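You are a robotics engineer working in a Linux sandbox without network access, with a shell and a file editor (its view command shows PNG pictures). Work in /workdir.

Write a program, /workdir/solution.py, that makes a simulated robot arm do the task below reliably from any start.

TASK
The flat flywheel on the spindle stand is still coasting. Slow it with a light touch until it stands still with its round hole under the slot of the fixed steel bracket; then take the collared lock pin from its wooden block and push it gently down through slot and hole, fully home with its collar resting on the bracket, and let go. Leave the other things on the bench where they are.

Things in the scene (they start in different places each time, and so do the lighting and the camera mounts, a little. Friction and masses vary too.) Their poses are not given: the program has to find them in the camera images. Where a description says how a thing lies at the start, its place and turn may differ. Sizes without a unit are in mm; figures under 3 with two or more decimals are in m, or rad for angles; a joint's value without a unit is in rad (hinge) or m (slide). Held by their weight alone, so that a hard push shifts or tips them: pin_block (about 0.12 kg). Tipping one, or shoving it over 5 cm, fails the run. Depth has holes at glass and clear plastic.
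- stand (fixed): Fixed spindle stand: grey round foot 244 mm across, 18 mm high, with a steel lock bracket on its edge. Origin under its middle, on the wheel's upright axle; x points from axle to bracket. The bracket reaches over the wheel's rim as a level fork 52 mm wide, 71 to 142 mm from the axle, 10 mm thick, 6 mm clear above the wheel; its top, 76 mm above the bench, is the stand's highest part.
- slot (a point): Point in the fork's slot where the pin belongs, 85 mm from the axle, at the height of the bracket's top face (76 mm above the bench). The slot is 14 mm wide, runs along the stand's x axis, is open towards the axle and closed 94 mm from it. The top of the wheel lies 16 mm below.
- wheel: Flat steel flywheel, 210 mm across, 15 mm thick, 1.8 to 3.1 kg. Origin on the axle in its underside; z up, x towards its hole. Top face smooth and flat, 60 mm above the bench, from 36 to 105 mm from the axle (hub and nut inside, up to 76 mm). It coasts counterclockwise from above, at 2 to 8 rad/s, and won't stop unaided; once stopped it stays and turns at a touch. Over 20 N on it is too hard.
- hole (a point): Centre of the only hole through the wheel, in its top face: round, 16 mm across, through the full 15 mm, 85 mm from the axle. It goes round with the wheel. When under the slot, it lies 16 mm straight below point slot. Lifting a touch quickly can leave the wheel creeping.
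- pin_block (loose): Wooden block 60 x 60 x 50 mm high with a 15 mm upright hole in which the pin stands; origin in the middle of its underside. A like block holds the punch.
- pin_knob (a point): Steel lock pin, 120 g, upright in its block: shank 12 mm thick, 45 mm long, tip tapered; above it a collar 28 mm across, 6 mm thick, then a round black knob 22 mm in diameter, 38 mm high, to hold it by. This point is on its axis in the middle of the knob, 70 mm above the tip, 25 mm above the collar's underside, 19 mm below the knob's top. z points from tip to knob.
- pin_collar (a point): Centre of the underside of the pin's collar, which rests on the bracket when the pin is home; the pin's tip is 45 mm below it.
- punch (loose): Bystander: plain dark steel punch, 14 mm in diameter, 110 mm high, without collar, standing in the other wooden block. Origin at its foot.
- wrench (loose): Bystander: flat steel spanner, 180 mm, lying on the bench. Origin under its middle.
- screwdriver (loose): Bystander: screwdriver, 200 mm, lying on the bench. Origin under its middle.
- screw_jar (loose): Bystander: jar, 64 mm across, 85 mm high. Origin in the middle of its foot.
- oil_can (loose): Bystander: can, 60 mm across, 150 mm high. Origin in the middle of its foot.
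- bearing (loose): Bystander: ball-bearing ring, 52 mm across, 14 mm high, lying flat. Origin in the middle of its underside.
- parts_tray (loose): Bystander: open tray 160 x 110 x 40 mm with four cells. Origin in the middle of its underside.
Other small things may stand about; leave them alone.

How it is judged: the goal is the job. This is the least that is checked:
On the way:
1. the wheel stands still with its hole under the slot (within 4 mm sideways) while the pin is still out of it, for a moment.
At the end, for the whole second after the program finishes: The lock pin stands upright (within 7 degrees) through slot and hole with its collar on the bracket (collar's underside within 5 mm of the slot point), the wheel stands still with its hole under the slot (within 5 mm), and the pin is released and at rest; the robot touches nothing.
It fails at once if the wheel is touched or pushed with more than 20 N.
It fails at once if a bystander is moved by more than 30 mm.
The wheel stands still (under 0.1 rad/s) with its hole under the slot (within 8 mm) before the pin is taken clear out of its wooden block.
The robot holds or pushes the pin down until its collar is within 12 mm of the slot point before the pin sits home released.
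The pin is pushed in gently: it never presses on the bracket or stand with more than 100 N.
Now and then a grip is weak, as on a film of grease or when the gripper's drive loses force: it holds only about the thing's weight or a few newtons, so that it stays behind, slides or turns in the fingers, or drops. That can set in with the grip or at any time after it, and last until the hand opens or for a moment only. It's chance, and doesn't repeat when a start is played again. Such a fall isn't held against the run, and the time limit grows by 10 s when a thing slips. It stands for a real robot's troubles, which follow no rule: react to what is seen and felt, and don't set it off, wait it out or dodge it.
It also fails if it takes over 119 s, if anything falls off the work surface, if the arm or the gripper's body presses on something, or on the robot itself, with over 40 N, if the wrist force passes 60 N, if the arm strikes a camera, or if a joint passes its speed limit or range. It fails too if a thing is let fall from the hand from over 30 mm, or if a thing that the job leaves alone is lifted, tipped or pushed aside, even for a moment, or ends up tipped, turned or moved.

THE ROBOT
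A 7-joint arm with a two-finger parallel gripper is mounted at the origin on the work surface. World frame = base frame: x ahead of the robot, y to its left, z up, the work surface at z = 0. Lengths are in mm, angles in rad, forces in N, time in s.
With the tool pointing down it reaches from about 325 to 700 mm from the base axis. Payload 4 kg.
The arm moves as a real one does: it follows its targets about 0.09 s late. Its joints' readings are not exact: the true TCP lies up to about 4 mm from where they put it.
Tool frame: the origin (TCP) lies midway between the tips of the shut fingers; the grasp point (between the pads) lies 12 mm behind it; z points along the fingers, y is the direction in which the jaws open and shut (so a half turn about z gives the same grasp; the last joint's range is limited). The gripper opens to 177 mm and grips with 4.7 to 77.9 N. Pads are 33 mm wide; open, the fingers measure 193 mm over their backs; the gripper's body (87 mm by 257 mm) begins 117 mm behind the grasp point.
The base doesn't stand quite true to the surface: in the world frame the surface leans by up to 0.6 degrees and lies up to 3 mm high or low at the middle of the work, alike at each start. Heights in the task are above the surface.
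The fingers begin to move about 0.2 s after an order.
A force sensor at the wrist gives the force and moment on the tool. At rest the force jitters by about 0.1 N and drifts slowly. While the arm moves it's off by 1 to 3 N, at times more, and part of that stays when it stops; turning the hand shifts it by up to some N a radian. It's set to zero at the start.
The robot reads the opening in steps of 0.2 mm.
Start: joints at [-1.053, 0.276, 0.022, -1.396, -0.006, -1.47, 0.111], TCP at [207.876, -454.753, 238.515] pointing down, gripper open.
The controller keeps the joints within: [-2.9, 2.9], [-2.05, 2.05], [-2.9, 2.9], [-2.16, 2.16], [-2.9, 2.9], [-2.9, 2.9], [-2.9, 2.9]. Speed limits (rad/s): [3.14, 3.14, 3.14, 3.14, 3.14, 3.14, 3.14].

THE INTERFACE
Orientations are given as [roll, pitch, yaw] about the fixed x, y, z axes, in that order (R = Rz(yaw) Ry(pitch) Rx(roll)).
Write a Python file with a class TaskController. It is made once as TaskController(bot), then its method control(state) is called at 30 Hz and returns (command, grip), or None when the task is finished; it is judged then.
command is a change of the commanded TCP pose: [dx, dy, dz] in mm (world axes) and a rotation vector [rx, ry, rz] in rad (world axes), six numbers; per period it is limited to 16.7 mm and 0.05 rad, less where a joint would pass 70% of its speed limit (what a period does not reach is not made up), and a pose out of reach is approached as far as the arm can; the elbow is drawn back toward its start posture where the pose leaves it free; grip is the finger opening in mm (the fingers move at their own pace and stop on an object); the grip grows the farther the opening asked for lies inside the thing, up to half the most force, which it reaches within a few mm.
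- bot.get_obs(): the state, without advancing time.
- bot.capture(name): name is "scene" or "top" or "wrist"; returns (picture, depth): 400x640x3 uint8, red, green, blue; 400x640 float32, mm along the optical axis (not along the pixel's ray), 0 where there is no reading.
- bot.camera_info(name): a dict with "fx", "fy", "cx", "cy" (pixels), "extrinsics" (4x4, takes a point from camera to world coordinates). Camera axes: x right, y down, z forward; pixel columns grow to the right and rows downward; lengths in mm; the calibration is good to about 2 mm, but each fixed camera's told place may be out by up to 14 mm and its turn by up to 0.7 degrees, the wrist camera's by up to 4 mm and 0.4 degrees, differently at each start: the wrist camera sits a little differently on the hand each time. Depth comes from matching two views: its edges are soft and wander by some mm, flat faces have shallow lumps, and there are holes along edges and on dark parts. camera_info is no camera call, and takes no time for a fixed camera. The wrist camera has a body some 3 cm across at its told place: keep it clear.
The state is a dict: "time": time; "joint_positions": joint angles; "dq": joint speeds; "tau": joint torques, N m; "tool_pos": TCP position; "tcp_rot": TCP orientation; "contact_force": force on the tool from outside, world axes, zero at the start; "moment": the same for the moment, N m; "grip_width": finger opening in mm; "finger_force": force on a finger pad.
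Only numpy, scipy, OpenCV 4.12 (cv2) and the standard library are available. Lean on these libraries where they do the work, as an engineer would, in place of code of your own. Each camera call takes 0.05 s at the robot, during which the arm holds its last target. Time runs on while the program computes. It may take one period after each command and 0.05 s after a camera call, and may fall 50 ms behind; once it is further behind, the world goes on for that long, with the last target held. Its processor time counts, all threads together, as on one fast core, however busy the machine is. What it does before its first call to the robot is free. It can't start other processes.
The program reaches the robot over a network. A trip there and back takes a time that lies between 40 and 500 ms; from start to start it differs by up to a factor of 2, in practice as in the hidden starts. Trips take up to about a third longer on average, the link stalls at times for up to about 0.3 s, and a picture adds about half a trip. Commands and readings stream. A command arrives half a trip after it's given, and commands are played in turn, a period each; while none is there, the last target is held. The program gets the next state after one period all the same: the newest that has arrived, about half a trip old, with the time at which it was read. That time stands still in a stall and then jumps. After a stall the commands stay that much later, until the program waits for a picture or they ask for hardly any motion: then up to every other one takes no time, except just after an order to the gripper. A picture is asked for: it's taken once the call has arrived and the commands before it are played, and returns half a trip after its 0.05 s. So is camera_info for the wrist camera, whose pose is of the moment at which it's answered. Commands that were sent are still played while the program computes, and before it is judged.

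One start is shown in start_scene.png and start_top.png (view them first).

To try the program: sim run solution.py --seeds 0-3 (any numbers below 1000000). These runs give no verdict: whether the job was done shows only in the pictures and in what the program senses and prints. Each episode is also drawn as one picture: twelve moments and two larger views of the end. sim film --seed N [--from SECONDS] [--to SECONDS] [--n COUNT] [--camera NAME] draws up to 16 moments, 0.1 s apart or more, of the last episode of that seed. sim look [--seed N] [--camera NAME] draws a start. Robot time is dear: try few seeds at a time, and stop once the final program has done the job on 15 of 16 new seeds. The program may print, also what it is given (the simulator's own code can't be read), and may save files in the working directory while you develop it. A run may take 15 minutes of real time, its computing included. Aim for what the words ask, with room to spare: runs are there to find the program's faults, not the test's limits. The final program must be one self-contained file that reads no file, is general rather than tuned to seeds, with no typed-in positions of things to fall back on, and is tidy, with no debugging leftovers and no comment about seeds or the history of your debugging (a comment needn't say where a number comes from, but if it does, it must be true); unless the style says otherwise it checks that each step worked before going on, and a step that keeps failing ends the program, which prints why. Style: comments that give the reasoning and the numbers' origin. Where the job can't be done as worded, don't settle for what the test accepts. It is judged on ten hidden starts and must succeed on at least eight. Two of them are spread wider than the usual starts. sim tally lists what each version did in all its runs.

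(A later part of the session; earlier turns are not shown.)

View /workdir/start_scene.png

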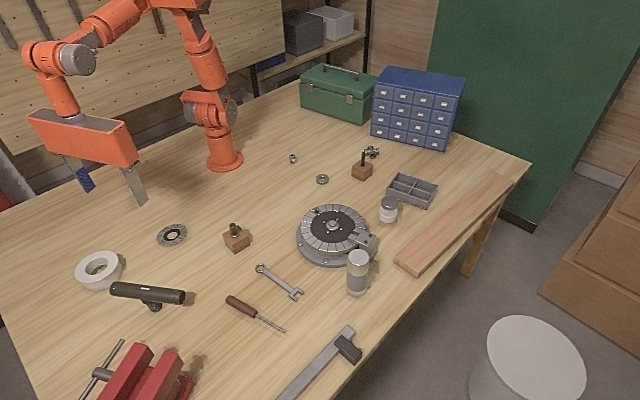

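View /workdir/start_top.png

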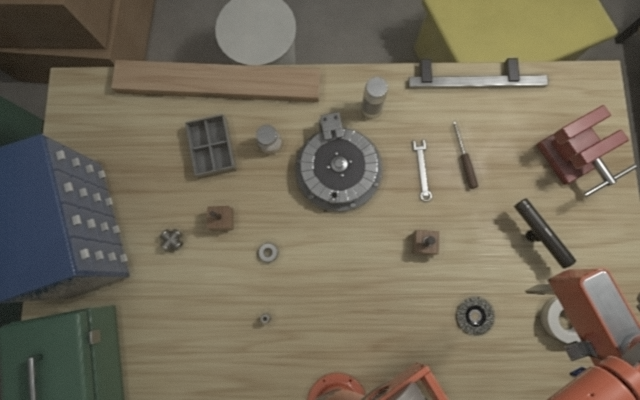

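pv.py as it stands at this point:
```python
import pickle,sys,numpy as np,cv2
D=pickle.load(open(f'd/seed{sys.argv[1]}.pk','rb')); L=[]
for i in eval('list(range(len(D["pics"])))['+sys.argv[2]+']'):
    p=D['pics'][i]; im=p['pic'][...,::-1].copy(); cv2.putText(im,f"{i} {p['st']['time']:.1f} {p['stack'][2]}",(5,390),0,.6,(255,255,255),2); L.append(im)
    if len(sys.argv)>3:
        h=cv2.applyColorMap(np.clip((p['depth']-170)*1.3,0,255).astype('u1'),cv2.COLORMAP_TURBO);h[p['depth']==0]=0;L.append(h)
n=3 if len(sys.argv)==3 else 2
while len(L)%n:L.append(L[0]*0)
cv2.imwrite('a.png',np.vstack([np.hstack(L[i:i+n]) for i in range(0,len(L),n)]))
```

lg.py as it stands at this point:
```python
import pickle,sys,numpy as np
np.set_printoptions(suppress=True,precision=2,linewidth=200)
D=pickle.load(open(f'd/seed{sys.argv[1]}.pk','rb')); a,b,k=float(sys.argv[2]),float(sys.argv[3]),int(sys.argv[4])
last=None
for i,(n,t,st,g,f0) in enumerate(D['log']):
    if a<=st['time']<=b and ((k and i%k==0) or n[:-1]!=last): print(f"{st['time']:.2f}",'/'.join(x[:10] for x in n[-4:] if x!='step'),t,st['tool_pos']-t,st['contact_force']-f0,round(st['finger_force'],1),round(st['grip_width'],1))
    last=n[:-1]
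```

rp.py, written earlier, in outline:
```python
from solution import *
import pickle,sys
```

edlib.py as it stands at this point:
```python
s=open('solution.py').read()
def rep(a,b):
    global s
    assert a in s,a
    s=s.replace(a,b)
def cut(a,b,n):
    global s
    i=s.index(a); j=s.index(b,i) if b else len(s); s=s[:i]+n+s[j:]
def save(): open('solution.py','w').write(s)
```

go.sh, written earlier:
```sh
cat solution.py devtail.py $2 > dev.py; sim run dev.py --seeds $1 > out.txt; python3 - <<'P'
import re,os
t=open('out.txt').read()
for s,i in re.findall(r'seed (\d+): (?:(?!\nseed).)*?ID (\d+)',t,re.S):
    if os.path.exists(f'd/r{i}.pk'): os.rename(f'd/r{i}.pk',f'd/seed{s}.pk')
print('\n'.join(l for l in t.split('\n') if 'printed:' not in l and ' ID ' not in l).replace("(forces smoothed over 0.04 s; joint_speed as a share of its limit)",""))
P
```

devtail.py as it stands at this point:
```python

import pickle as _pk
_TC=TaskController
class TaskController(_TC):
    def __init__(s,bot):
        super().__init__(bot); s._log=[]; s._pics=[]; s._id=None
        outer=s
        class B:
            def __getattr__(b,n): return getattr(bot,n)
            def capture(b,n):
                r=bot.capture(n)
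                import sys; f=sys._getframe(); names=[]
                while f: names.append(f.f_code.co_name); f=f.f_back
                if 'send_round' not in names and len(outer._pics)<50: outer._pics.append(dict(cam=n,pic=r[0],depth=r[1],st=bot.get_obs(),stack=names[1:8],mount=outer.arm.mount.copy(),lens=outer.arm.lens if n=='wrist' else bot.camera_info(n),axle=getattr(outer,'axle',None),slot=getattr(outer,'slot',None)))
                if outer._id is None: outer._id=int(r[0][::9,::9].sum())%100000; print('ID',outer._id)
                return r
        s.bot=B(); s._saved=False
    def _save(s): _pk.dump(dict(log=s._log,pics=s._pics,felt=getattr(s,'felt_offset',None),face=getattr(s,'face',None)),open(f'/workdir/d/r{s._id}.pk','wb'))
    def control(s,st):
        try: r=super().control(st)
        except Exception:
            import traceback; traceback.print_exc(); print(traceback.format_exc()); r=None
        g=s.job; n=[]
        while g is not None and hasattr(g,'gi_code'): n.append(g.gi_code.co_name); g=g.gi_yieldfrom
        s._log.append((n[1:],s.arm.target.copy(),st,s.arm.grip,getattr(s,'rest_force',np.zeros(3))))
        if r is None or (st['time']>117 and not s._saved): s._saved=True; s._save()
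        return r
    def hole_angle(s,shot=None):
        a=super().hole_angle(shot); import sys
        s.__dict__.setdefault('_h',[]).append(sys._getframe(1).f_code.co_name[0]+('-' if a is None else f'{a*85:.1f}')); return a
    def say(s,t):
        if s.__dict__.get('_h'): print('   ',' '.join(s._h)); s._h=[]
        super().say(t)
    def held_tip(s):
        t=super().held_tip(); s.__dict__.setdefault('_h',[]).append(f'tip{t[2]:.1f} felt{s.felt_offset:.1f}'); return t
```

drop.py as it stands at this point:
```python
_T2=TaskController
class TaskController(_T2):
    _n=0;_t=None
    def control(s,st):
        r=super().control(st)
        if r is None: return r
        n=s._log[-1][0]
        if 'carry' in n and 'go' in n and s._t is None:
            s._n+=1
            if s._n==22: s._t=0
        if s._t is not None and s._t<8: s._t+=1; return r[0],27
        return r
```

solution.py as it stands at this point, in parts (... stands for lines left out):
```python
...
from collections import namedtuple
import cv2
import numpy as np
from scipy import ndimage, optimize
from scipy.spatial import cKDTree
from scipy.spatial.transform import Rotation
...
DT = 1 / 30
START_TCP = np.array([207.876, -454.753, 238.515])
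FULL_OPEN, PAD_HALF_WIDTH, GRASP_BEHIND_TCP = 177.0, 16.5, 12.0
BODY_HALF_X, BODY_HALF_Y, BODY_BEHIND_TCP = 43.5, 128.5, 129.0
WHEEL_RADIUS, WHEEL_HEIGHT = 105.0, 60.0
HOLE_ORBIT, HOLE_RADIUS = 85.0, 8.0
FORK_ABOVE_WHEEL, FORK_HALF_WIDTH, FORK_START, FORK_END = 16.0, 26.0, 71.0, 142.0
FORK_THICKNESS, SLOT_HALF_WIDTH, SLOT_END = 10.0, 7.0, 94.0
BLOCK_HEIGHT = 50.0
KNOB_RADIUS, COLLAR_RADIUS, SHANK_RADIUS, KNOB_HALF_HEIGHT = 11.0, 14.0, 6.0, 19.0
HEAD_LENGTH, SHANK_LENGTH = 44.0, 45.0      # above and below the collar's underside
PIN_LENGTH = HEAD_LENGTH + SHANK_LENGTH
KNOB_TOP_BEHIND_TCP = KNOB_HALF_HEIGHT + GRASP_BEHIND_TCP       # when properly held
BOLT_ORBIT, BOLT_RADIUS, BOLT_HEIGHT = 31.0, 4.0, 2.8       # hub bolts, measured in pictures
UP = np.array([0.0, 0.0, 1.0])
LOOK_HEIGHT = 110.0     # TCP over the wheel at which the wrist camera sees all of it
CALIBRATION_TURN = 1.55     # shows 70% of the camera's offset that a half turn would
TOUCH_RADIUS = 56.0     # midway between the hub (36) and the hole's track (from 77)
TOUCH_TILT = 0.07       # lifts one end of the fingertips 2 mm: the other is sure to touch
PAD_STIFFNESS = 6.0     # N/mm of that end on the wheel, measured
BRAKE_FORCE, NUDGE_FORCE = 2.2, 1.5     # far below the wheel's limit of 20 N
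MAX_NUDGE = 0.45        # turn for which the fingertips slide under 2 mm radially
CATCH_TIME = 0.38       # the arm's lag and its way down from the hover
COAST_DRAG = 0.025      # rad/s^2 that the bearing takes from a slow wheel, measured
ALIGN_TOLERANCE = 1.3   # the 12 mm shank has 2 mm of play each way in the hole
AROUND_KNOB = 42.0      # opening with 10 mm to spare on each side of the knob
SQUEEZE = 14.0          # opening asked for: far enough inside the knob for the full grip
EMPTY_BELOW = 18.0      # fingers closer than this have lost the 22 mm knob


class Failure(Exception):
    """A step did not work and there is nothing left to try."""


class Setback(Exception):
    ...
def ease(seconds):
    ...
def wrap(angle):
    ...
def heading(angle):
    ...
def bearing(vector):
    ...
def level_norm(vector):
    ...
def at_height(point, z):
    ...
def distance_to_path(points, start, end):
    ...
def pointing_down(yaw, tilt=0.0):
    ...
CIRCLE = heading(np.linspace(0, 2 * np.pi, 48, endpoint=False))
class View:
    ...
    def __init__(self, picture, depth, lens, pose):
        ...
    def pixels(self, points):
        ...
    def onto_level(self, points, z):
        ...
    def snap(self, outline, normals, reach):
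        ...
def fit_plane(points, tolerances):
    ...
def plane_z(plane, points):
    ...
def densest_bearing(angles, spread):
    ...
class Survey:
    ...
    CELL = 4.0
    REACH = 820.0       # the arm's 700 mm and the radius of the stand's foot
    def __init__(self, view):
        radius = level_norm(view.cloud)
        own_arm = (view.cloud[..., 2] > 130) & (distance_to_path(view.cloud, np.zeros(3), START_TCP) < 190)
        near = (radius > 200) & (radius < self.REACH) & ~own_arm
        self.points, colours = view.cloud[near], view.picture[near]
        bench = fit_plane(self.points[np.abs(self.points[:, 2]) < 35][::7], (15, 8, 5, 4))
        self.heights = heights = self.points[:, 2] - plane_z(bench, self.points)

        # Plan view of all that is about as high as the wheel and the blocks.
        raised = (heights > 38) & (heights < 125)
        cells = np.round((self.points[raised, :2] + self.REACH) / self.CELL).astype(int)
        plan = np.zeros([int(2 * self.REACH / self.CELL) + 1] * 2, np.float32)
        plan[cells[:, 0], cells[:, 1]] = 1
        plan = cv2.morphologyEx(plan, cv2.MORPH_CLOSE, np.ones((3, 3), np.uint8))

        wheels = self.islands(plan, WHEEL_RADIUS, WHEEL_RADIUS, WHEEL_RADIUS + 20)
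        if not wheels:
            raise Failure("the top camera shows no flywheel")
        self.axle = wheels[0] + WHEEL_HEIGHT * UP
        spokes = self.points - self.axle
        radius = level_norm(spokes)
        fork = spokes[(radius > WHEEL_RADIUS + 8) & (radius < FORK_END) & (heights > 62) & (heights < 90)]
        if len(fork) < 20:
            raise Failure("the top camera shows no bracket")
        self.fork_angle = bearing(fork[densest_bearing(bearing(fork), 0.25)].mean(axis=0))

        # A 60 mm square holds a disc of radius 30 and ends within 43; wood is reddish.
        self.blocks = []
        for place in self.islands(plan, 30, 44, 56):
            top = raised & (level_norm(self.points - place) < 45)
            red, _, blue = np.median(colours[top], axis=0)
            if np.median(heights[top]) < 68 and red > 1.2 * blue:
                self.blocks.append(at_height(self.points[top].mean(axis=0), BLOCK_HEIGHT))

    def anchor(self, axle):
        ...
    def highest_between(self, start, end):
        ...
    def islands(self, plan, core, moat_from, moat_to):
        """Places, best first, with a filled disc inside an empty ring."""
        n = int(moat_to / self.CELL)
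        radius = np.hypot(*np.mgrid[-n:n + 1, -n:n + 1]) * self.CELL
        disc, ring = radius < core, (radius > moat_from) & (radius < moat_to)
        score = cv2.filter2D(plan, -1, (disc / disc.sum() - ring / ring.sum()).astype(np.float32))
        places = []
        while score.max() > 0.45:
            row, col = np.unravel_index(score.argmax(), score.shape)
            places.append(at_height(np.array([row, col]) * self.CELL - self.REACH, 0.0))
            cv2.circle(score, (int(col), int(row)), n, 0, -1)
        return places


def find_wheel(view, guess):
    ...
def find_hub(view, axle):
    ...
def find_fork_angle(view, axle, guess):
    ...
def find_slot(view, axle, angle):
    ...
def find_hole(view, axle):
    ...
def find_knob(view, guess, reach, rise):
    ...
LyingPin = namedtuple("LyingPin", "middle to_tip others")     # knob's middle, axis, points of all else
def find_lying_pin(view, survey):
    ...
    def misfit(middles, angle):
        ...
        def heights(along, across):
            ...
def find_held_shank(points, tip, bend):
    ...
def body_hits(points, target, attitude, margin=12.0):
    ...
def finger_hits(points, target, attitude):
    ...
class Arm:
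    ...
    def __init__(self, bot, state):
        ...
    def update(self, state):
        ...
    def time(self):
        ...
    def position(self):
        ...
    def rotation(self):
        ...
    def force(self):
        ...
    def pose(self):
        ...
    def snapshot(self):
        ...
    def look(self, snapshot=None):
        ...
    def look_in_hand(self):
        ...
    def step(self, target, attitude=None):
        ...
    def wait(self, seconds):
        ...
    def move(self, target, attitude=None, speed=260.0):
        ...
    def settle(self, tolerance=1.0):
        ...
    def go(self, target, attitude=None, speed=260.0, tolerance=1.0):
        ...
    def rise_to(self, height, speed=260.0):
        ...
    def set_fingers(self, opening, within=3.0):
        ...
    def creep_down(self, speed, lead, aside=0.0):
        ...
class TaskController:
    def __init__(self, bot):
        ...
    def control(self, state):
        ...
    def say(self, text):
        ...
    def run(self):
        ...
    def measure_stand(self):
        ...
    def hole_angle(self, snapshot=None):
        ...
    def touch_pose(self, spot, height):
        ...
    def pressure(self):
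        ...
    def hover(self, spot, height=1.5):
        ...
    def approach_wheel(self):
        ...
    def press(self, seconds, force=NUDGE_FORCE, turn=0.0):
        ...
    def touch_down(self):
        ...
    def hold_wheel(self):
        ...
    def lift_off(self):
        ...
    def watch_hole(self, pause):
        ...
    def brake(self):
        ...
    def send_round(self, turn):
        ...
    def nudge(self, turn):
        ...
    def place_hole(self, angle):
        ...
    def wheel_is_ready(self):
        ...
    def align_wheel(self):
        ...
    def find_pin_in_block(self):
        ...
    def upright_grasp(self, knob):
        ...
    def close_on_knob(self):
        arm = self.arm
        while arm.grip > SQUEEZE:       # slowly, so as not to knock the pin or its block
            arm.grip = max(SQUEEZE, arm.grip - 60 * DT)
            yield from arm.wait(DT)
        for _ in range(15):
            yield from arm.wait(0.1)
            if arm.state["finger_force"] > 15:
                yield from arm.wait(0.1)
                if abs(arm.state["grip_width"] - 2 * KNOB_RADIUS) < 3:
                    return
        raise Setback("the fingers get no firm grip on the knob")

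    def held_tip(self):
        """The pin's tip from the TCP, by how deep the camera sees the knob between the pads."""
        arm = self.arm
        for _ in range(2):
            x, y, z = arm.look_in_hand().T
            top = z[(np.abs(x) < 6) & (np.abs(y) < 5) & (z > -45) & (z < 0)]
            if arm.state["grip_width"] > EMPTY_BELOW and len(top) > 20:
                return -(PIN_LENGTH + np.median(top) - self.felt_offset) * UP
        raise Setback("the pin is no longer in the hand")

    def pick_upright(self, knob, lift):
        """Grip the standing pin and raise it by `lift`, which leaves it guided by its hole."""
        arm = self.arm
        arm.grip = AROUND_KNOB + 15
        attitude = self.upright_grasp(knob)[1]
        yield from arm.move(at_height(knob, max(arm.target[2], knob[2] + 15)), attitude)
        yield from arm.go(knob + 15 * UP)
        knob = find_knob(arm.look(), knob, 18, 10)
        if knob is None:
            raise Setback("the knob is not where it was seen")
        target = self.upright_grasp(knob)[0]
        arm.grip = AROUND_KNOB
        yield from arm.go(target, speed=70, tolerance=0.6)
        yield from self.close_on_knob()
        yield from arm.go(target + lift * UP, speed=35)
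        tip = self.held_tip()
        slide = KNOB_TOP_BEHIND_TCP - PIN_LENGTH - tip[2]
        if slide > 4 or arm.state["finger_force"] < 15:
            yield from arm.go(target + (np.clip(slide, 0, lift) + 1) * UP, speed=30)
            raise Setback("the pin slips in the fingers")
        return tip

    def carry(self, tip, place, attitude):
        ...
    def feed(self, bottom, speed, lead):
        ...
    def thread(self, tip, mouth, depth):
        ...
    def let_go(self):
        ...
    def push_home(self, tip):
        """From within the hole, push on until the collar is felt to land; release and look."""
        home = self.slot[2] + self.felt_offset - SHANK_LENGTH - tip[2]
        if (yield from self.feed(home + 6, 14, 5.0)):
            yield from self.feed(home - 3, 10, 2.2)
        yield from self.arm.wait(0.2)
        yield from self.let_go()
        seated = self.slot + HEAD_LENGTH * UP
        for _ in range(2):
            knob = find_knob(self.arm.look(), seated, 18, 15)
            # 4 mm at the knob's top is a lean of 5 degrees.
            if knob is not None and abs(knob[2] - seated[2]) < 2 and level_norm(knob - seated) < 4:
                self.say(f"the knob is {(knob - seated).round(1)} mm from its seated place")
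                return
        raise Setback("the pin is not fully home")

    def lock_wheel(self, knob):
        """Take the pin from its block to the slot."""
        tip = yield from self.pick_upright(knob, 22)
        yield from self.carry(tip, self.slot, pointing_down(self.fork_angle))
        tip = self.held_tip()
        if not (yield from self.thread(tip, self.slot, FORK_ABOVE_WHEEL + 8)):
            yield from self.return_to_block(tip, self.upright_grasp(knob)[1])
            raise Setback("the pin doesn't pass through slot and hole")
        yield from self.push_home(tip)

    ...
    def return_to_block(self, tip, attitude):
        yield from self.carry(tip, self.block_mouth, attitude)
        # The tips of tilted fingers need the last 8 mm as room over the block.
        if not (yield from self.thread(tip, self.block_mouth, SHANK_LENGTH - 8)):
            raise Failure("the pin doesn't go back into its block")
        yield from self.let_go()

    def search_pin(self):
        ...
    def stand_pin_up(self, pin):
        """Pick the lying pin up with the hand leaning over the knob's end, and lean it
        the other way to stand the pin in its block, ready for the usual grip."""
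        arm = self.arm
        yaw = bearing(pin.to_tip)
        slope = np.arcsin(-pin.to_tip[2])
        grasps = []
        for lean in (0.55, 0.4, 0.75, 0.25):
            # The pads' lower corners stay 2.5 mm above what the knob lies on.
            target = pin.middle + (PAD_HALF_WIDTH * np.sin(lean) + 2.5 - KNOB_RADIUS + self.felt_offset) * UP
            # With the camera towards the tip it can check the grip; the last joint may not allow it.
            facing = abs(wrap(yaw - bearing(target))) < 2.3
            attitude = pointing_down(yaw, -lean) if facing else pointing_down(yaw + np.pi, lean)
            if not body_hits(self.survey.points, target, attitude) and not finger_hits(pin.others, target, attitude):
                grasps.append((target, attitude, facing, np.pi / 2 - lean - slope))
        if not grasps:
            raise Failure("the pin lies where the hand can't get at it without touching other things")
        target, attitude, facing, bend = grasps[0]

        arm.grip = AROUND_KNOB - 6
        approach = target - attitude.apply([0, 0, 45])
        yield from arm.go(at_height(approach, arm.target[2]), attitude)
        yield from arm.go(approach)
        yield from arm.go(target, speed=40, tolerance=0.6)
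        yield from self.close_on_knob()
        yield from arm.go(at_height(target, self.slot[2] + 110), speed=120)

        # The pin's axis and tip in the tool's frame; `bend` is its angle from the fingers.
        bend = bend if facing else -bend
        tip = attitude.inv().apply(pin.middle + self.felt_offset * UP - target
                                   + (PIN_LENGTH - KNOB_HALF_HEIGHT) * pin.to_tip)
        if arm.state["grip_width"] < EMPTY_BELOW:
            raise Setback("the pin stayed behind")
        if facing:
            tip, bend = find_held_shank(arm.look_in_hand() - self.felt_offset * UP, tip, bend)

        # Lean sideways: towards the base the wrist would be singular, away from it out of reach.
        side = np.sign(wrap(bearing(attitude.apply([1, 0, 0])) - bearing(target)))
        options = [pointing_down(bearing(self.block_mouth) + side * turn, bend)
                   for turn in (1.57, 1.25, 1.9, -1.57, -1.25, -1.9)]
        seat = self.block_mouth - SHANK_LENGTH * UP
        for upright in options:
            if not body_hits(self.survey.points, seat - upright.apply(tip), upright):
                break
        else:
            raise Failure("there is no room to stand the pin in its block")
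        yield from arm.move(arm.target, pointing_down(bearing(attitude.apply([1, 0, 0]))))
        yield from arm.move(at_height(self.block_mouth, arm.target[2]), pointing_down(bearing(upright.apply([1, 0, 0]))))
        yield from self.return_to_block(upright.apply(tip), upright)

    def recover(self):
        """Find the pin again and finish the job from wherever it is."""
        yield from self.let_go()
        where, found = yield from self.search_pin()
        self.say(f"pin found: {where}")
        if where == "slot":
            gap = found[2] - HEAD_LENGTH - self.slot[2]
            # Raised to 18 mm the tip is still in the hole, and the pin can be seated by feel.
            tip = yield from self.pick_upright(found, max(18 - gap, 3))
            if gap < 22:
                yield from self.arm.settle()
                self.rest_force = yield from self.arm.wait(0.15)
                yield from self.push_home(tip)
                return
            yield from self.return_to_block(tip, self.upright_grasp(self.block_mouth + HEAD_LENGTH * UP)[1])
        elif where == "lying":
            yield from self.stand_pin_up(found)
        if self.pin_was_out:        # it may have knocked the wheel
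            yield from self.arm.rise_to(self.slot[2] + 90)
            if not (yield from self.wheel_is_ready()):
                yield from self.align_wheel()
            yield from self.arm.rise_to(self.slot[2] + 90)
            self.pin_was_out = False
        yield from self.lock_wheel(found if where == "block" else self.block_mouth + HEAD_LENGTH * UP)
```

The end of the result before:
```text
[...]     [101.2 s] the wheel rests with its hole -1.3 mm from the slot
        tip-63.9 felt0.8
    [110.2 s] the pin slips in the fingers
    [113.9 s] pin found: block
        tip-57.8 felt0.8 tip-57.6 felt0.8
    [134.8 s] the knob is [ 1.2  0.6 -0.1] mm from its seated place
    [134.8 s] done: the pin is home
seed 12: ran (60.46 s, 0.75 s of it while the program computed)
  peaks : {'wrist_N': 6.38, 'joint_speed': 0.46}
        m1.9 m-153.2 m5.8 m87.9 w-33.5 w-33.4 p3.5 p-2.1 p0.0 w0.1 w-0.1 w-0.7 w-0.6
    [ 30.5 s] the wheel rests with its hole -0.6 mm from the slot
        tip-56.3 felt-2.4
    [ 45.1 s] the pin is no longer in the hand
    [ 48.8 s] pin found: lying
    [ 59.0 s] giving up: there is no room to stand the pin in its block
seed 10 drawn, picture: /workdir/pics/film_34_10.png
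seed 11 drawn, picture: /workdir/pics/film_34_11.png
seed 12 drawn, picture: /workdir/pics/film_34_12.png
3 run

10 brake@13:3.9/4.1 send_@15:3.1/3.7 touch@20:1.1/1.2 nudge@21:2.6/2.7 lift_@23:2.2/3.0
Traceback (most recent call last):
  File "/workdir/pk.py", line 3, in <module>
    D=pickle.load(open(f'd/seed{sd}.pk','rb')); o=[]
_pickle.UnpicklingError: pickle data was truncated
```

```bash
cd /workdir; python3 pv.py 10 -3:; mv a.png b.png; python3 pv.py 12 -3:; python3 -c "
import cv2,numpy as np;cv2.imwrite('a.png',np.vstack([cv2.imread('b.png'),cv2.imread('a.png')]))"; python3 lg.py 10 23 45 0 | cut -c1-50; python3 lg.py 10 49 54 6 | cut -c1-130; python3 lg.py 10 23 26 5 | cut -c1-130
```

View /workdir/a.png

View /workdir/pics/film_34_11.png

```text
24.30 align_whee/place_hole/watch_hole/wait [518.5
24.93 align_whee/move [518.54 -33.86  66.27] [-0.1
25.62 align_whee/wheel_is_r/move [518.83 -34.    9
26.49 wheel_is_r/go/move [585.56 -66.92 112.19] [-
26.52 align_whee/wheel_is_r/go/settle [585.56 -66.
27.32 align_whee/wheel_is_r/set_finger [585.56 -66
27.42 align_whee/wheel_is_r/watch_hole/wait [585.5
28.12 find_pin_i/rise_to/move [585.56 -66.92 112.9
28.91 find_pin_i/go/move [585.29 -66.43 165.19] [ 
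30.44 find_pin_i/go/settle [398.68 278.63 165.19] 
31.50 lock_wheel/pick_uprig/move [399.07 279.14 16
32.01 pick_uprig/go/move [401.18 281.92 164.47] [-
32.52 lock_wheel/pick_uprig/go/settle [401.18 281.
32.96 pick_uprig/go/move [401.18 281.92 108.7 ] [0
34.02 lock_wheel/pick_uprig/go/settle [401.45 281.
34.38 lock_wheel/pick_uprig/close_on_k/wait [401.4
35.25 pick_uprig/go/move [401.45 281.53  62.84] [-
35.88 lock_wheel/pick_uprig/go/settle [401.45 281.
36.22 carry/rise_to/move [401.45 281.53  84.94] [-
37.43 carry/go/move [401.61 281.28 154.8 ] [ -0.01
39.70 lock_wheel/carry/go/settle [648.54 -95.67 15
40.57 recover/let_go/set_finger [648.54 -95.67 154
41.75 let_go/go/move [648.54 -95.67 155.16] [ 0.  
42.45 recover/let_go/go/settle [648.54 -95.67 209.
42.79 search_pin/go/move [648.12 -95.03 209.8 ] [ 
43.76 recover/search_pin/go/settle [528.18  87.91 
44.86 stand_pin_/go/move [528.22  87.92 209.8 ] [-
49.15 recover/stand_pin_/go/settle [582.81  93.03  53.38] [ 0.39 -1.81  1.58] [ 1.54 -0.54 -1.69] 0.0 36.1
49.35 recover/stand_pin_/go/settle [582.81  93.03  53.38] [ 0.49 -0.55  0.51] [ 1.71 -0.28  0.04] 0.0 36.1
49.41 stand_pin_/go/move [582.79  93.07  53.28] [ 0.26 -0.38  0.48] [ 1.5  -0.32 -0.1 ] 0.0 36.1
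49.55 stand_pin_/go/move [582.24  93.88  50.96] [ 0.37 -0.9   2.56] [ 1.61 -0.4   0.08] 0.0 36.1
49.76 stand_pin_/go/move [580.4   96.61  43.18] [ 1.53 -3.49  9.62] [ 1.86 -0.3   0.05] 0.0 36.1
49.96 stand_pin_/go/move [577.91 100.29  32.66] [ 5.31 -6.26 18.34] [ 2.05 -0.1   0.3 ] 0.0 36.1
50.14 stand_pin_/go/move [575.42 103.98  22.14] [ 5.69 -7.29 21.23] [ 1.54 -0.69 -0.51] 0.0 36.1
50.35 stand_pin_/go/move [573.57 106.7   14.36] [ 4.37 -6.11 17.7 ] [ 1.63 -0.67 -0.13] 0.0 36.1
50.55 recover/stand_pin_/go/settle [573.   107.55  11.94] [ 2.3  -3.31  9.65] [1.63 0.23 0.22] 0.0 36.1
50.75 recover/stand_pin_/go/settle [573.   107.55  11.94] [ 0.46 -0.7   2.16] [ 1.85 -0.43 -0.49] 0.0 36.1
50.94 recover/stand_pin_/close_on_k/wait [573.   107.55  11.94] [-0.02  0.01  0.01] [ 1.71 -0.27 -0.13] 0.0 36.1
51.16 recover/stand_pin_/close_on_k/wait [573.   107.55  11.94] [-0.39 -0.05 -0.28] [ 1.49 -0.48 -0.28] 0.0 36.1
51.35 recover/stand_pin_/close_on_k/wait [573.   107.55  11.94] [-0.73 -0.   -0.57] [ 1.48 -0.5  -0.15] 0.0 36.1
51.56 recover/stand_pin_/close_on_k/wait [573.   107.55  11.94] [-0.6   0.04 -0.64] [ 1.6  -0.26 -0.11] 0.0 29.8
51.76 recover/stand_pin_/close_on_k/wait [573.   107.55  11.94] [ 0.1   0.05 -0.31] [ 1.45 -0.14 -0.43] 38.9 21.2
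51.83 stand_pin_/go/move [573.   107.55  12.2 ] [ 0.08  0.05 -0.55] [ 1.48 -0.08 -0.73] 38.9 21.2
51.96 stand_pin_/go/move [573.   107.55  18.21] [ 0.06  0.08 -6.44] [ 1.58 -0.12 -0.57] 18.9 21.5
52.16 stand_pin_/go/move [573.   107.55  39.32] [ -0.01   0.06 -27.41] [ 1.96 -0.13 -0.64] 18.7 21.5
52.36 stand_pin_/go/move [573.   107.55  70.2 ] [ -1.71   0.09 -53.52] [ 1.41  0.07 -1.48] 18.7 21.3
52.56 stand_pin_/go/move [573.   107.55 105.53] [ -0.46  -0.42 -64.7 ] [ 1.99  0.08 -0.73] 0.0 14.3
52.75 stand_pin_/go/move [573.   107.55 139.97] [  0.03  -1.54 -68.12] [ 1.27  0.39 -0.5 ] 0.0 13.9
52.95 stand_pin_/go/move [573.   107.55 168.19] [  0.06  -1.17 -60.8 ] [ 1.74 -0.74 -0.16] 0.0 13.9
53.15 stand_pin_/go/move [573.   107.55 184.86] [  0.04  -0.76 -43.2 ] [ 1.31 -0.28 -0.  ] 0.0 13.9
53.28 recover/stand_pin_/go/settle [573.   107.55 187.19] [  0.03  -0.56 -25.99] [ 1.79 -0.44  0.05] 0.0 13.9
53.36 recover/stand_pin_/go/settle [573.   107.55 187.19] [  0.02  -0.3  -16.86] [ 1.51 -0.74 -0.32] 0.0 13.9
53.56 recover/stand_pin_/go/settle [573.   107.55 187.19] [-0.05  0.48 -1.74] [ 1.39 -0.44  0.19] 0.0 13.9
53.69 recover/let_go/set_finger [573.   107.55 187.19] [-0.18  0.34 -0.11] [ 1.52 -0.32 -0.66] 0.0 13.9
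53.76 recover/let_go/set_finger [573.   107.55 187.19] [-0.2   0.3  -0.03] [ 1.5  -0.11 -0.5 ] 0.0 13.9
53.95 recover/let_go/set_finger [573.   107.55 187.19] [-0.11  0.29  0.06] [ 1.44 -0.32 -0.59] 0.0 13.9
23.14 align_whee/place_hole/lift_off [518.54 -33.86  62.43] [ 0.03 -0.15 -0.27] [1.61 0.16 2.11] 1.1 0.5
23.29 align_whee/place_hole/lift_off [518.54 -33.86  62.58] [ 0.04 -0.16 -0.4 ] [1.66 0.21 2.16] 1.1 0.5
23.47 align_whee/place_hole/lift_off [518.54 -33.86  62.85] [ 0.03 -0.31 -0.68] [1.71 0.2  2.16] 1.1 0.5
23.64 align_whee/place_hole/lift_off [518.54 -33.86  63.25] [-0.19 -0.43 -1.07] [ 2.22 -0.06  1.98] 1.0 0.5
23.81 align_whee/place_hole/lift_off [518.54 -33.86  63.78] [-0.59 -0.48 -1.51] [ 1.9  -0.13  1.45] 0.8 0.5
23.98 align_whee/place_hole/lift_off [518.54 -33.86  64.42] [-0.89 -0.11 -2.05] [1.4  0.2  0.96] 0.6 0.5
24.14 align_whee/place_hole/lift_off [518.54 -33.86  65.09] [-1.17  0.15 -2.55] [ 0.72 -0.01  0.37] 0.3 0.5
24.30 align_whee/place_hole/watch_hole/wait [518.54 -33.86  65.62] [-1.3   0.31 -2.46] [ 0.43 -0.14 -0.03] 0.0 0.5
24.78 align_whee/place_hole/watch_hole/wait [518.54 -33.86  65.62] [-0.14  0.04 -0.08] [ 0.14  0.09 -0.06] 0.0 0.5
24.93 align_whee/move [518.54 -33.86  66.27] [-0.11 -0.02 -0.68] [0.24 0.13 0.02] 0.0 0.5
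25.28 align_whee/move [518.54 -33.86  68.06] [-0.06  0.07 -2.45] [ 0.2   0.23 -0.13] 0.0 0.5
25.46 align_whee/move [518.54 -33.86  85.2 ] [ -0.06   0.08 -19.59] [ 0.17  0.16 -0.07] 0.0 0.5
25.62 align_whee/wheel_is_r/move [518.83 -34.    93.7 ] [ -0.57  -0.02 -21.28] [ 0.57 -0.23 -0.61] 0.0 0.5
25.76 align_whee/wheel_is_r/move [527.6  -38.33  96.13] [-8.74  3.84 -9.63] [-0.3  -0.14  0.17] 0.0 0.5
25.94 align_whee/wheel_is_r/move [544.38 -46.6  100.78] [-24.77  12.11  -6.14] [ 0.25  0.09 -1.44] 0.0 0.5
```

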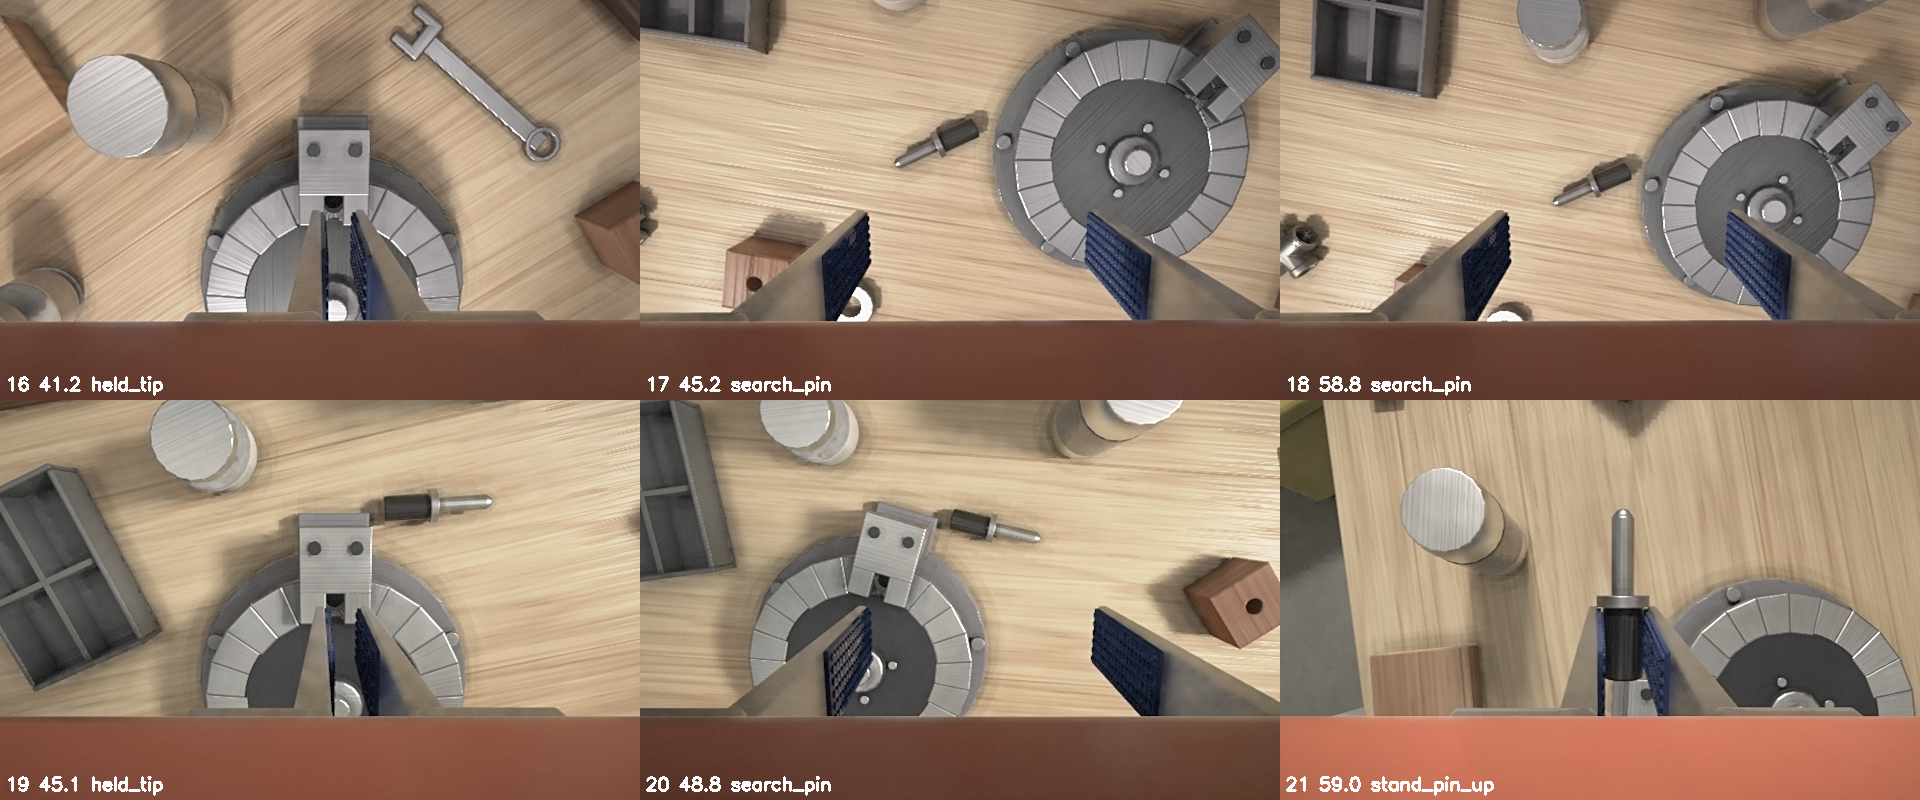

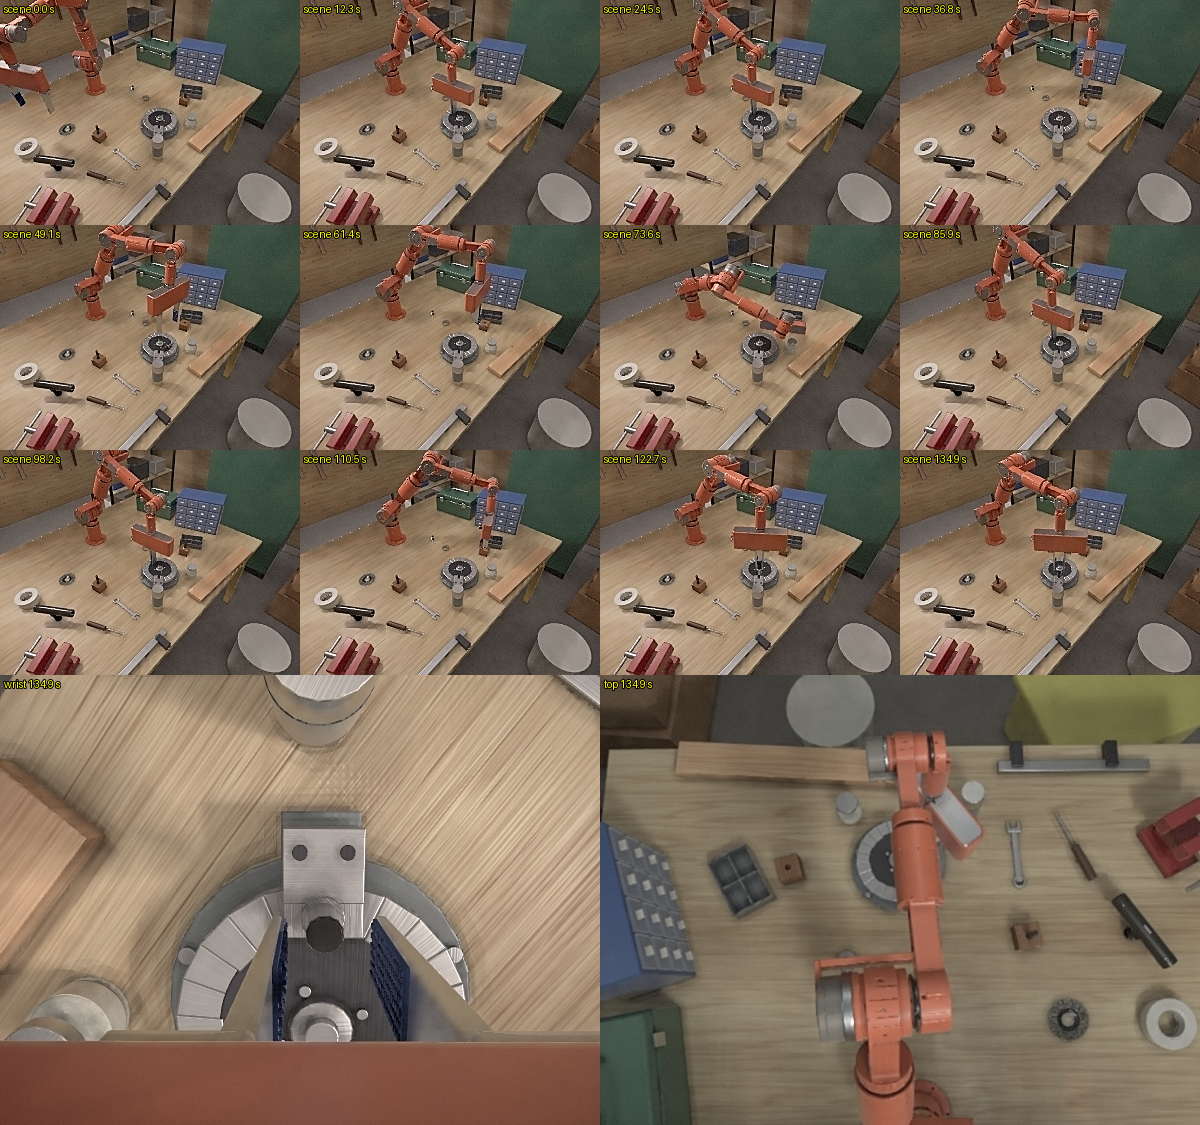

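```bash
cd /workdir; cat > t2.py <<'E'
from rp import *
import time
for sd in sys.argv[1:]:
    D=pickle.load(open(f'd/seed{sd}.pk','rb')); P=D['pics']; p=P[0]; S=Survey(View(p['pic'],p['depth'],p['lens'],p['lens']['extrinsics'])); S.anchor(P[-1]['axle'])
    bm=at_height([p for p in P if 'pick_upright' in p['stack']][0]['st']['tool_pos'],50)
    for p in P:
        if 'search_pin' in p['stack']:
            t=time.time();pin=find_lying_pin(view(p),S); 
            if pin is None: print('none'); continue
            print(sd,pin.middle,pin.to_tip.round(2).tolist(),time.time()-t)
            for lean in (.75,.55,.4,.25,.1):
                tg=pin.middle+(16.5*np.sin(lean)+2.5-11+D['felt'])*UP; at=pointing_down(bearing(pin.to_tip),-lean)
                x,y,z=L=at.inv().apply(pin.others-tg).T; m=(z<0)&(abs(x)<17.5)&(abs(y)>11)&(abs(y)<25-.1*z)
                print('  ',lean,body_hits(S.points,tg,at),m.sum(),L.T[m].mean(0) if m.any() else '',pin.others[m,2].mean() if m.any() else '')
    print(bm)
    for bend in (.8,1.0,1.2,1.35): print(bend,[int(body_hits(S.points,bm+33*UP,pointing_down(bearing(bm)+t,bend))) for t in np.arange(-2.6,2.7,.35)])
E
python3 t2.py 10 12
```

```text
10 [573.  107.6  14. ] [-0.56, 0.83, 0.07] 0.1488633155822754
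   0.75 58 471 [-11.8 -22.7 -70.4] 60.193244042093845
   0.55 0 38 [-16.  -28.5 -63.7] 60.084932059119424
   0.4 0 0  
   0.25 0 0  
   0.1 0 0  
10 [579.3  93.6  11.4] [-0.52, 0.85, 0.11] 0.17291498184204102
   0.75 177 1031 [ -6.9 -21.4 -57.9] 51.92160675968283
   0.55 0 575 [-10.9 -21.5 -50.1] 48.562140684428684
   0.4 0 297 [-13.6 -22.5 -42.2] 42.95463824531469
   0.25 0 105 [-14.2 -22.4 -22.9] 25.708673677766424
   0.1 0 56 [-13.7 -21.5 -13.4] 16.53787209917986
[400.2 281.1  50. ]
0.8 [0, 0, 0, 0, 0, 0, 0, 0, 0, 0, 205, 208, 0, 0, 0, 0]
1.0 [0, 0, 0, 0, 0, 0, 0, 0, 0, 631, 2921, 1982, 0, 0, 0, 0]
1.2 [0, 0, 0, 0, 0, 0, 0, 0, 0, 704, 2883, 2553, 1519, 0, 0, 0]
1.35 [0, 0, 126, 250, 0, 311, 0, 0, 0, 233, 530, 1872, 2423, 175, 0, 0]
12 [692.8  48.9  15.5] [-0.16, -0.98, 0.08] 0.1722426414489746
   0.75 101 1471 [ -3.1  22.2 -85.1] 76.05832865678134
   0.55 0 671 [ -8.9  22.3 -78.9] 75.85500965494178
   0.4 0 260 [-14.6  22.5 -76.3] 75.69624117297502
   0.25 0 0  
   0.1 0 0  
[ 636.8 -215.5   50. ]
0.8 [0, 0, 0, 0, 0, 0, 0, 0, 0, 0, 0, 0, 0, 31, 0, 0]
1.0 [0, 0, 0, 0, 0, 0, 0, 0, 0, 326, 285, 364, 281, 115, 0, 0]
1.2 [0, 0, 0, 0, 0, 0, 0, 0, 0, 412, 467, 510, 472, 197, 0, 0]
1.35 [0, 0, 685, 102, 0, 0, 0, 0, 0, 461, 559, 593, 738, 892, 399, 0]
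```

```bash
cd /workdir; cat > ed.py <<'E'
from edlib import *
rep("(1.57, 1.25, 1.9, -1.57, -1.25, -1.9)","(1.57, 1.25, 1.9, -1.57, -1.25, -1.9, 0.9, -0.9)")
rep("seat = self.block_mouth - SHANK_LENGTH * UP","seat = self.block_mouth - STOW_DEPTH * UP")
cut("        # The tips of tilted fingers","        yield from self.let_go()",'''        if not (yield from self.thread(tip, self.block_mouth, 12)):
            raise Failure("the pin doesn't go back into its block")
        yield from self.feed(self.block_mouth[2] + self.felt_offset - STOW_DEPTH - tip[2], 16, 5.0)
''')
rep("EMPTY_BELOW = ","FIRM_GRIP = 28.0        # a sound grip reads 39 N, half the gripper's most\nSTOW_DEPTH = 33.0       # of the 45 mm shank in the block: leaves room for tilted fingers\nEMPTY_BELOW = ")
rep('["finger_force"] > 15','["finger_force"] > FIRM_GRIP'); rep('["finger_force"] < 15','["finger_force"] < FIRM_GRIP')
cut("    def held_tip","    def pick_upright",'''    def held_tip(self):
        """The pin's tip from the TCP, by how deep the camera sees the knob between the pads."""
        arm = self.arm
        for _ in range(2):
            if arm.state["grip_width"] < EMPTY_BELOW:
                raise Setback("the pin is no longer in the hand")
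            x, y, z = arm.look_in_hand().T
            top = z[(np.abs(x) < 6) & (np.abs(y) < 5) & (z > -45) & (z < 0)]
            if len(top) > 20:
                return -(PIN_LENGTH + np.median(top) - self.felt_offset) * UP
        # The black knob gives no depth, yet the fingers feel it: take it as gripped.
        return (KNOB_TOP_BEHIND_TCP - PIN_LENGTH) * UP

''')
rep('''            yield from self.return_to_block(tip, self.upright_grasp(knob)[1])''','''            yield from self.arm.settle()
            yield from self.return_to_block(self.held_tip(), self.upright_grasp(knob)[1])''')
rep("score.max() > 0.45","score.max() > 0.33")
rep("< 68 and red > 1.2 * blue:","< 68 and red > 1.2 * blue and level_norm(place) < 740:")
rep('''            red, _, blue = np.median(colours[top], axis=0)
''','''            red, _, blue = np.median(colours[top], axis=0)
''')
rep("                self.say(f\"the knob is {(knob - seated).round(1)} mm from its seated place\")\n","                self.say(f\"the knob is {(knob - seated).round(1)} mm from its seated place\")\n")
save()
E
python3 ed.py; sed -i 's/<50: outer/<34: outer/' devtail.py
cat > t3.py <<'E'
from rp import *
import glob,solution
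L=[]
for k in range(8):
    o=pickle.load(open(f'd/s{k}.pk','rb')); L.append(View(*o['top'],o['top_i'],o['top_i']['extrinsics']))
for sd in (8,9,10,12):
    p=pickle.load(open(f'd/seed{sd}.pk','rb'))['pics'][0]; L.append(View(p['pic'],p['depth'],p['lens'],p['lens']['extrinsics']))
oc=cv2.circle
def c(sc,*a): print(round(float(sc.max()),2),end=' '); oc(sc,*a)
cv2.circle=c
for v in L:
    S=Survey(v); o=[]
    for b in S.blocks:
        m=(level_norm(v.cloud-b)<45)&(v.cloud[...,2]>38); r,g,bl=np.median(v.picture[m],0); o.append((b[:2].round().tolist(),round(float(r/bl),2)))
    print(o)
E
python3 t3.py
sed -e "s/'carry' in n and 'go' in n/'thread' in n/; s/s._n==22/s._n==10/" drop.py > drop2.py; bash go.sh 13 drop2.py;  bash go.sh 12,14 drop.py
```

```text
0.77 0.99 0.96 0.94 0.75 0.65 0.63 0.62 0.59 0.42 0.41 0.41 0.4 0.39 0.33 [([475.0, 395.0], 1.48), ([453.0, -274.0], 1.58)]
0.83 0.99 0.97 0.92 0.76 0.69 0.6 0.57 0.53 0.43 0.41 0.4 0.4 0.39 0.38 [([453.0, -326.0], 1.53), ([489.0, 251.0], 1.4)]
0.81 1.0 0.99 0.97 0.83 0.74 0.62 0.57 0.52 0.42 0.42 0.41 0.4 0.4 0.38 0.34 [([443.0, 344.0], 1.6), ([385.0, -198.0], 1.49)]
0.8 0.99 0.99 0.93 0.72 0.7 0.64 0.63 0.58 0.41 0.41 0.41 0.4 0.39 0.38 [([483.0, 307.0], 1.59), ([507.0, -322.0], 1.59)]
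0.84 1.0 0.99 0.96 0.77 0.74 0.6 0.59 0.59 0.41 0.39 0.39 0.38 0.38 0.35 0.34 [([482.0, 263.0], 1.52), ([459.0, -304.0], 1.56)]
0.83 1.0 1.0 0.92 0.67 0.65 0.6 0.59 0.58 0.41 0.41 0.4 0.4 0.37 0.35 [([373.0, 339.0], 1.34), ([474.0, -260.0], 1.58)]
0.84 0.98 0.97 0.94 0.75 0.71 0.62 0.53 0.44 0.41 0.41 0.4 0.39 0.38 0.37 [([369.0, -251.0], 1.54), ([495.0, 272.0], 1.61)]
0.83 1.0 0.96 0.94 0.77 0.68 0.67 0.65 0.53 0.42 0.41 0.41 0.38 0.38 0.35 [([527.0, 310.0], 1.49), ([504.0, -239.0], 1.48)]
0.8 1.0 0.98 0.96 0.73 0.65 0.62 0.6 0.58 0.41 0.41 0.4 0.4 0.4 0.37 [([378.0, 262.0], 1.46), ([458.0, -309.0], 1.53)]
0.81 0.97 0.92 0.81 0.79 0.75 0.68 0.67 0.58 0.43 0.42 0.41 0.4 0.4 [([399.0, -275.0], 1.52), ([480.0, 333.0], 1.5)]
0.82 1.0 0.99 0.97 0.73 0.7 0.67 0.59 0.51 0.43 0.42 0.4 0.39 0.37 [([397.0, 284.0], 1.49), ([465.0, -291.0], 1.59)]
0.82 0.97 0.91 0.85 0.71 0.69 0.67 0.65 0.58 0.41 0.41 0.4 0.39 0.39 0.35 [([398.0, 280.0], 1.56), ([632.0, -203.0], 1.44)]
seed 13: ran (54.73 s, 0.67 s of it while the program computed)
  peaks : {'wrist_N': 10.91, 'joint_speed': 0.43}
        m215.7 m157.9 w-87.4 w-87.2 s-44.1 s-35.0 s-27.0 s-20.8 p-5.5 p-0.4 w-0.3 w-0.2 w-0.8 w-0.8
    [ 28.4 s] the wheel rests with its hole -0.8 mm from the slot
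        tip-57.7 felt-2.0 tip-57.9 felt-2.0
    [ 40.9 s] the pin has slipped out of the fingers
    [ 43.8 s] pin found: slot
        tip-57.8 felt-2.0
    [ 53.3 s] the knob is [-0.8  0.2 -0. ] mm from its seated place
    [ 53.3 s] done: the pin is home
seed 13 drawn, picture: /workdir/pics/film_35_13.png
1 run

seed 12: stopped at 59.63 s: the arm or the gripper's body pressed on something with over 40 N (59.63 s, 0.42 s of it while the program computed)
  peaks : {'wrist_N': 46.39, 'joint_speed': 0.7}
        m1.8 m-153.2 m8.5 m92.8 w-20.4 w-20.4 p0.4 w-0.1 w-0.3 w-0.8 w-0.7
    [ 26.8 s] the wheel rests with its hole -0.7 mm from the slot
        tip-56.0 felt-2.4
    [ 41.2 s] the pin is no longer in the hand
    [ 44.9 s] pin found: lying
seed 14: ran (59.18 s, 0.48 s of it while the program computed)
  peaks : {'wrist_N': 3.89, 'joint_speed': 0.71}
        m94.5 m215.9 w-167.6 w-167.5 s-79.7 s-61.5 s-44.4 p12.4 p-2.4 p1.0 p0.1 w0.0 w0.0 w0.8 w0.5
    [ 32.7 s] the wheel rests with its hole 0.5 mm from the slot
        tip-58.1 felt-0.0
    [ 45.2 s] the pin is no longer in the hand
    [ 49.8 s] pin found: lying
    [ 57.6 s] giving up: the arm can't reach [826.  60. 211.]
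seed 12 drawn, picture: /workdir/pics/film_37_12.png
seed 14 drawn, picture: /workdir/pics/film_37_14.png
2 run
```

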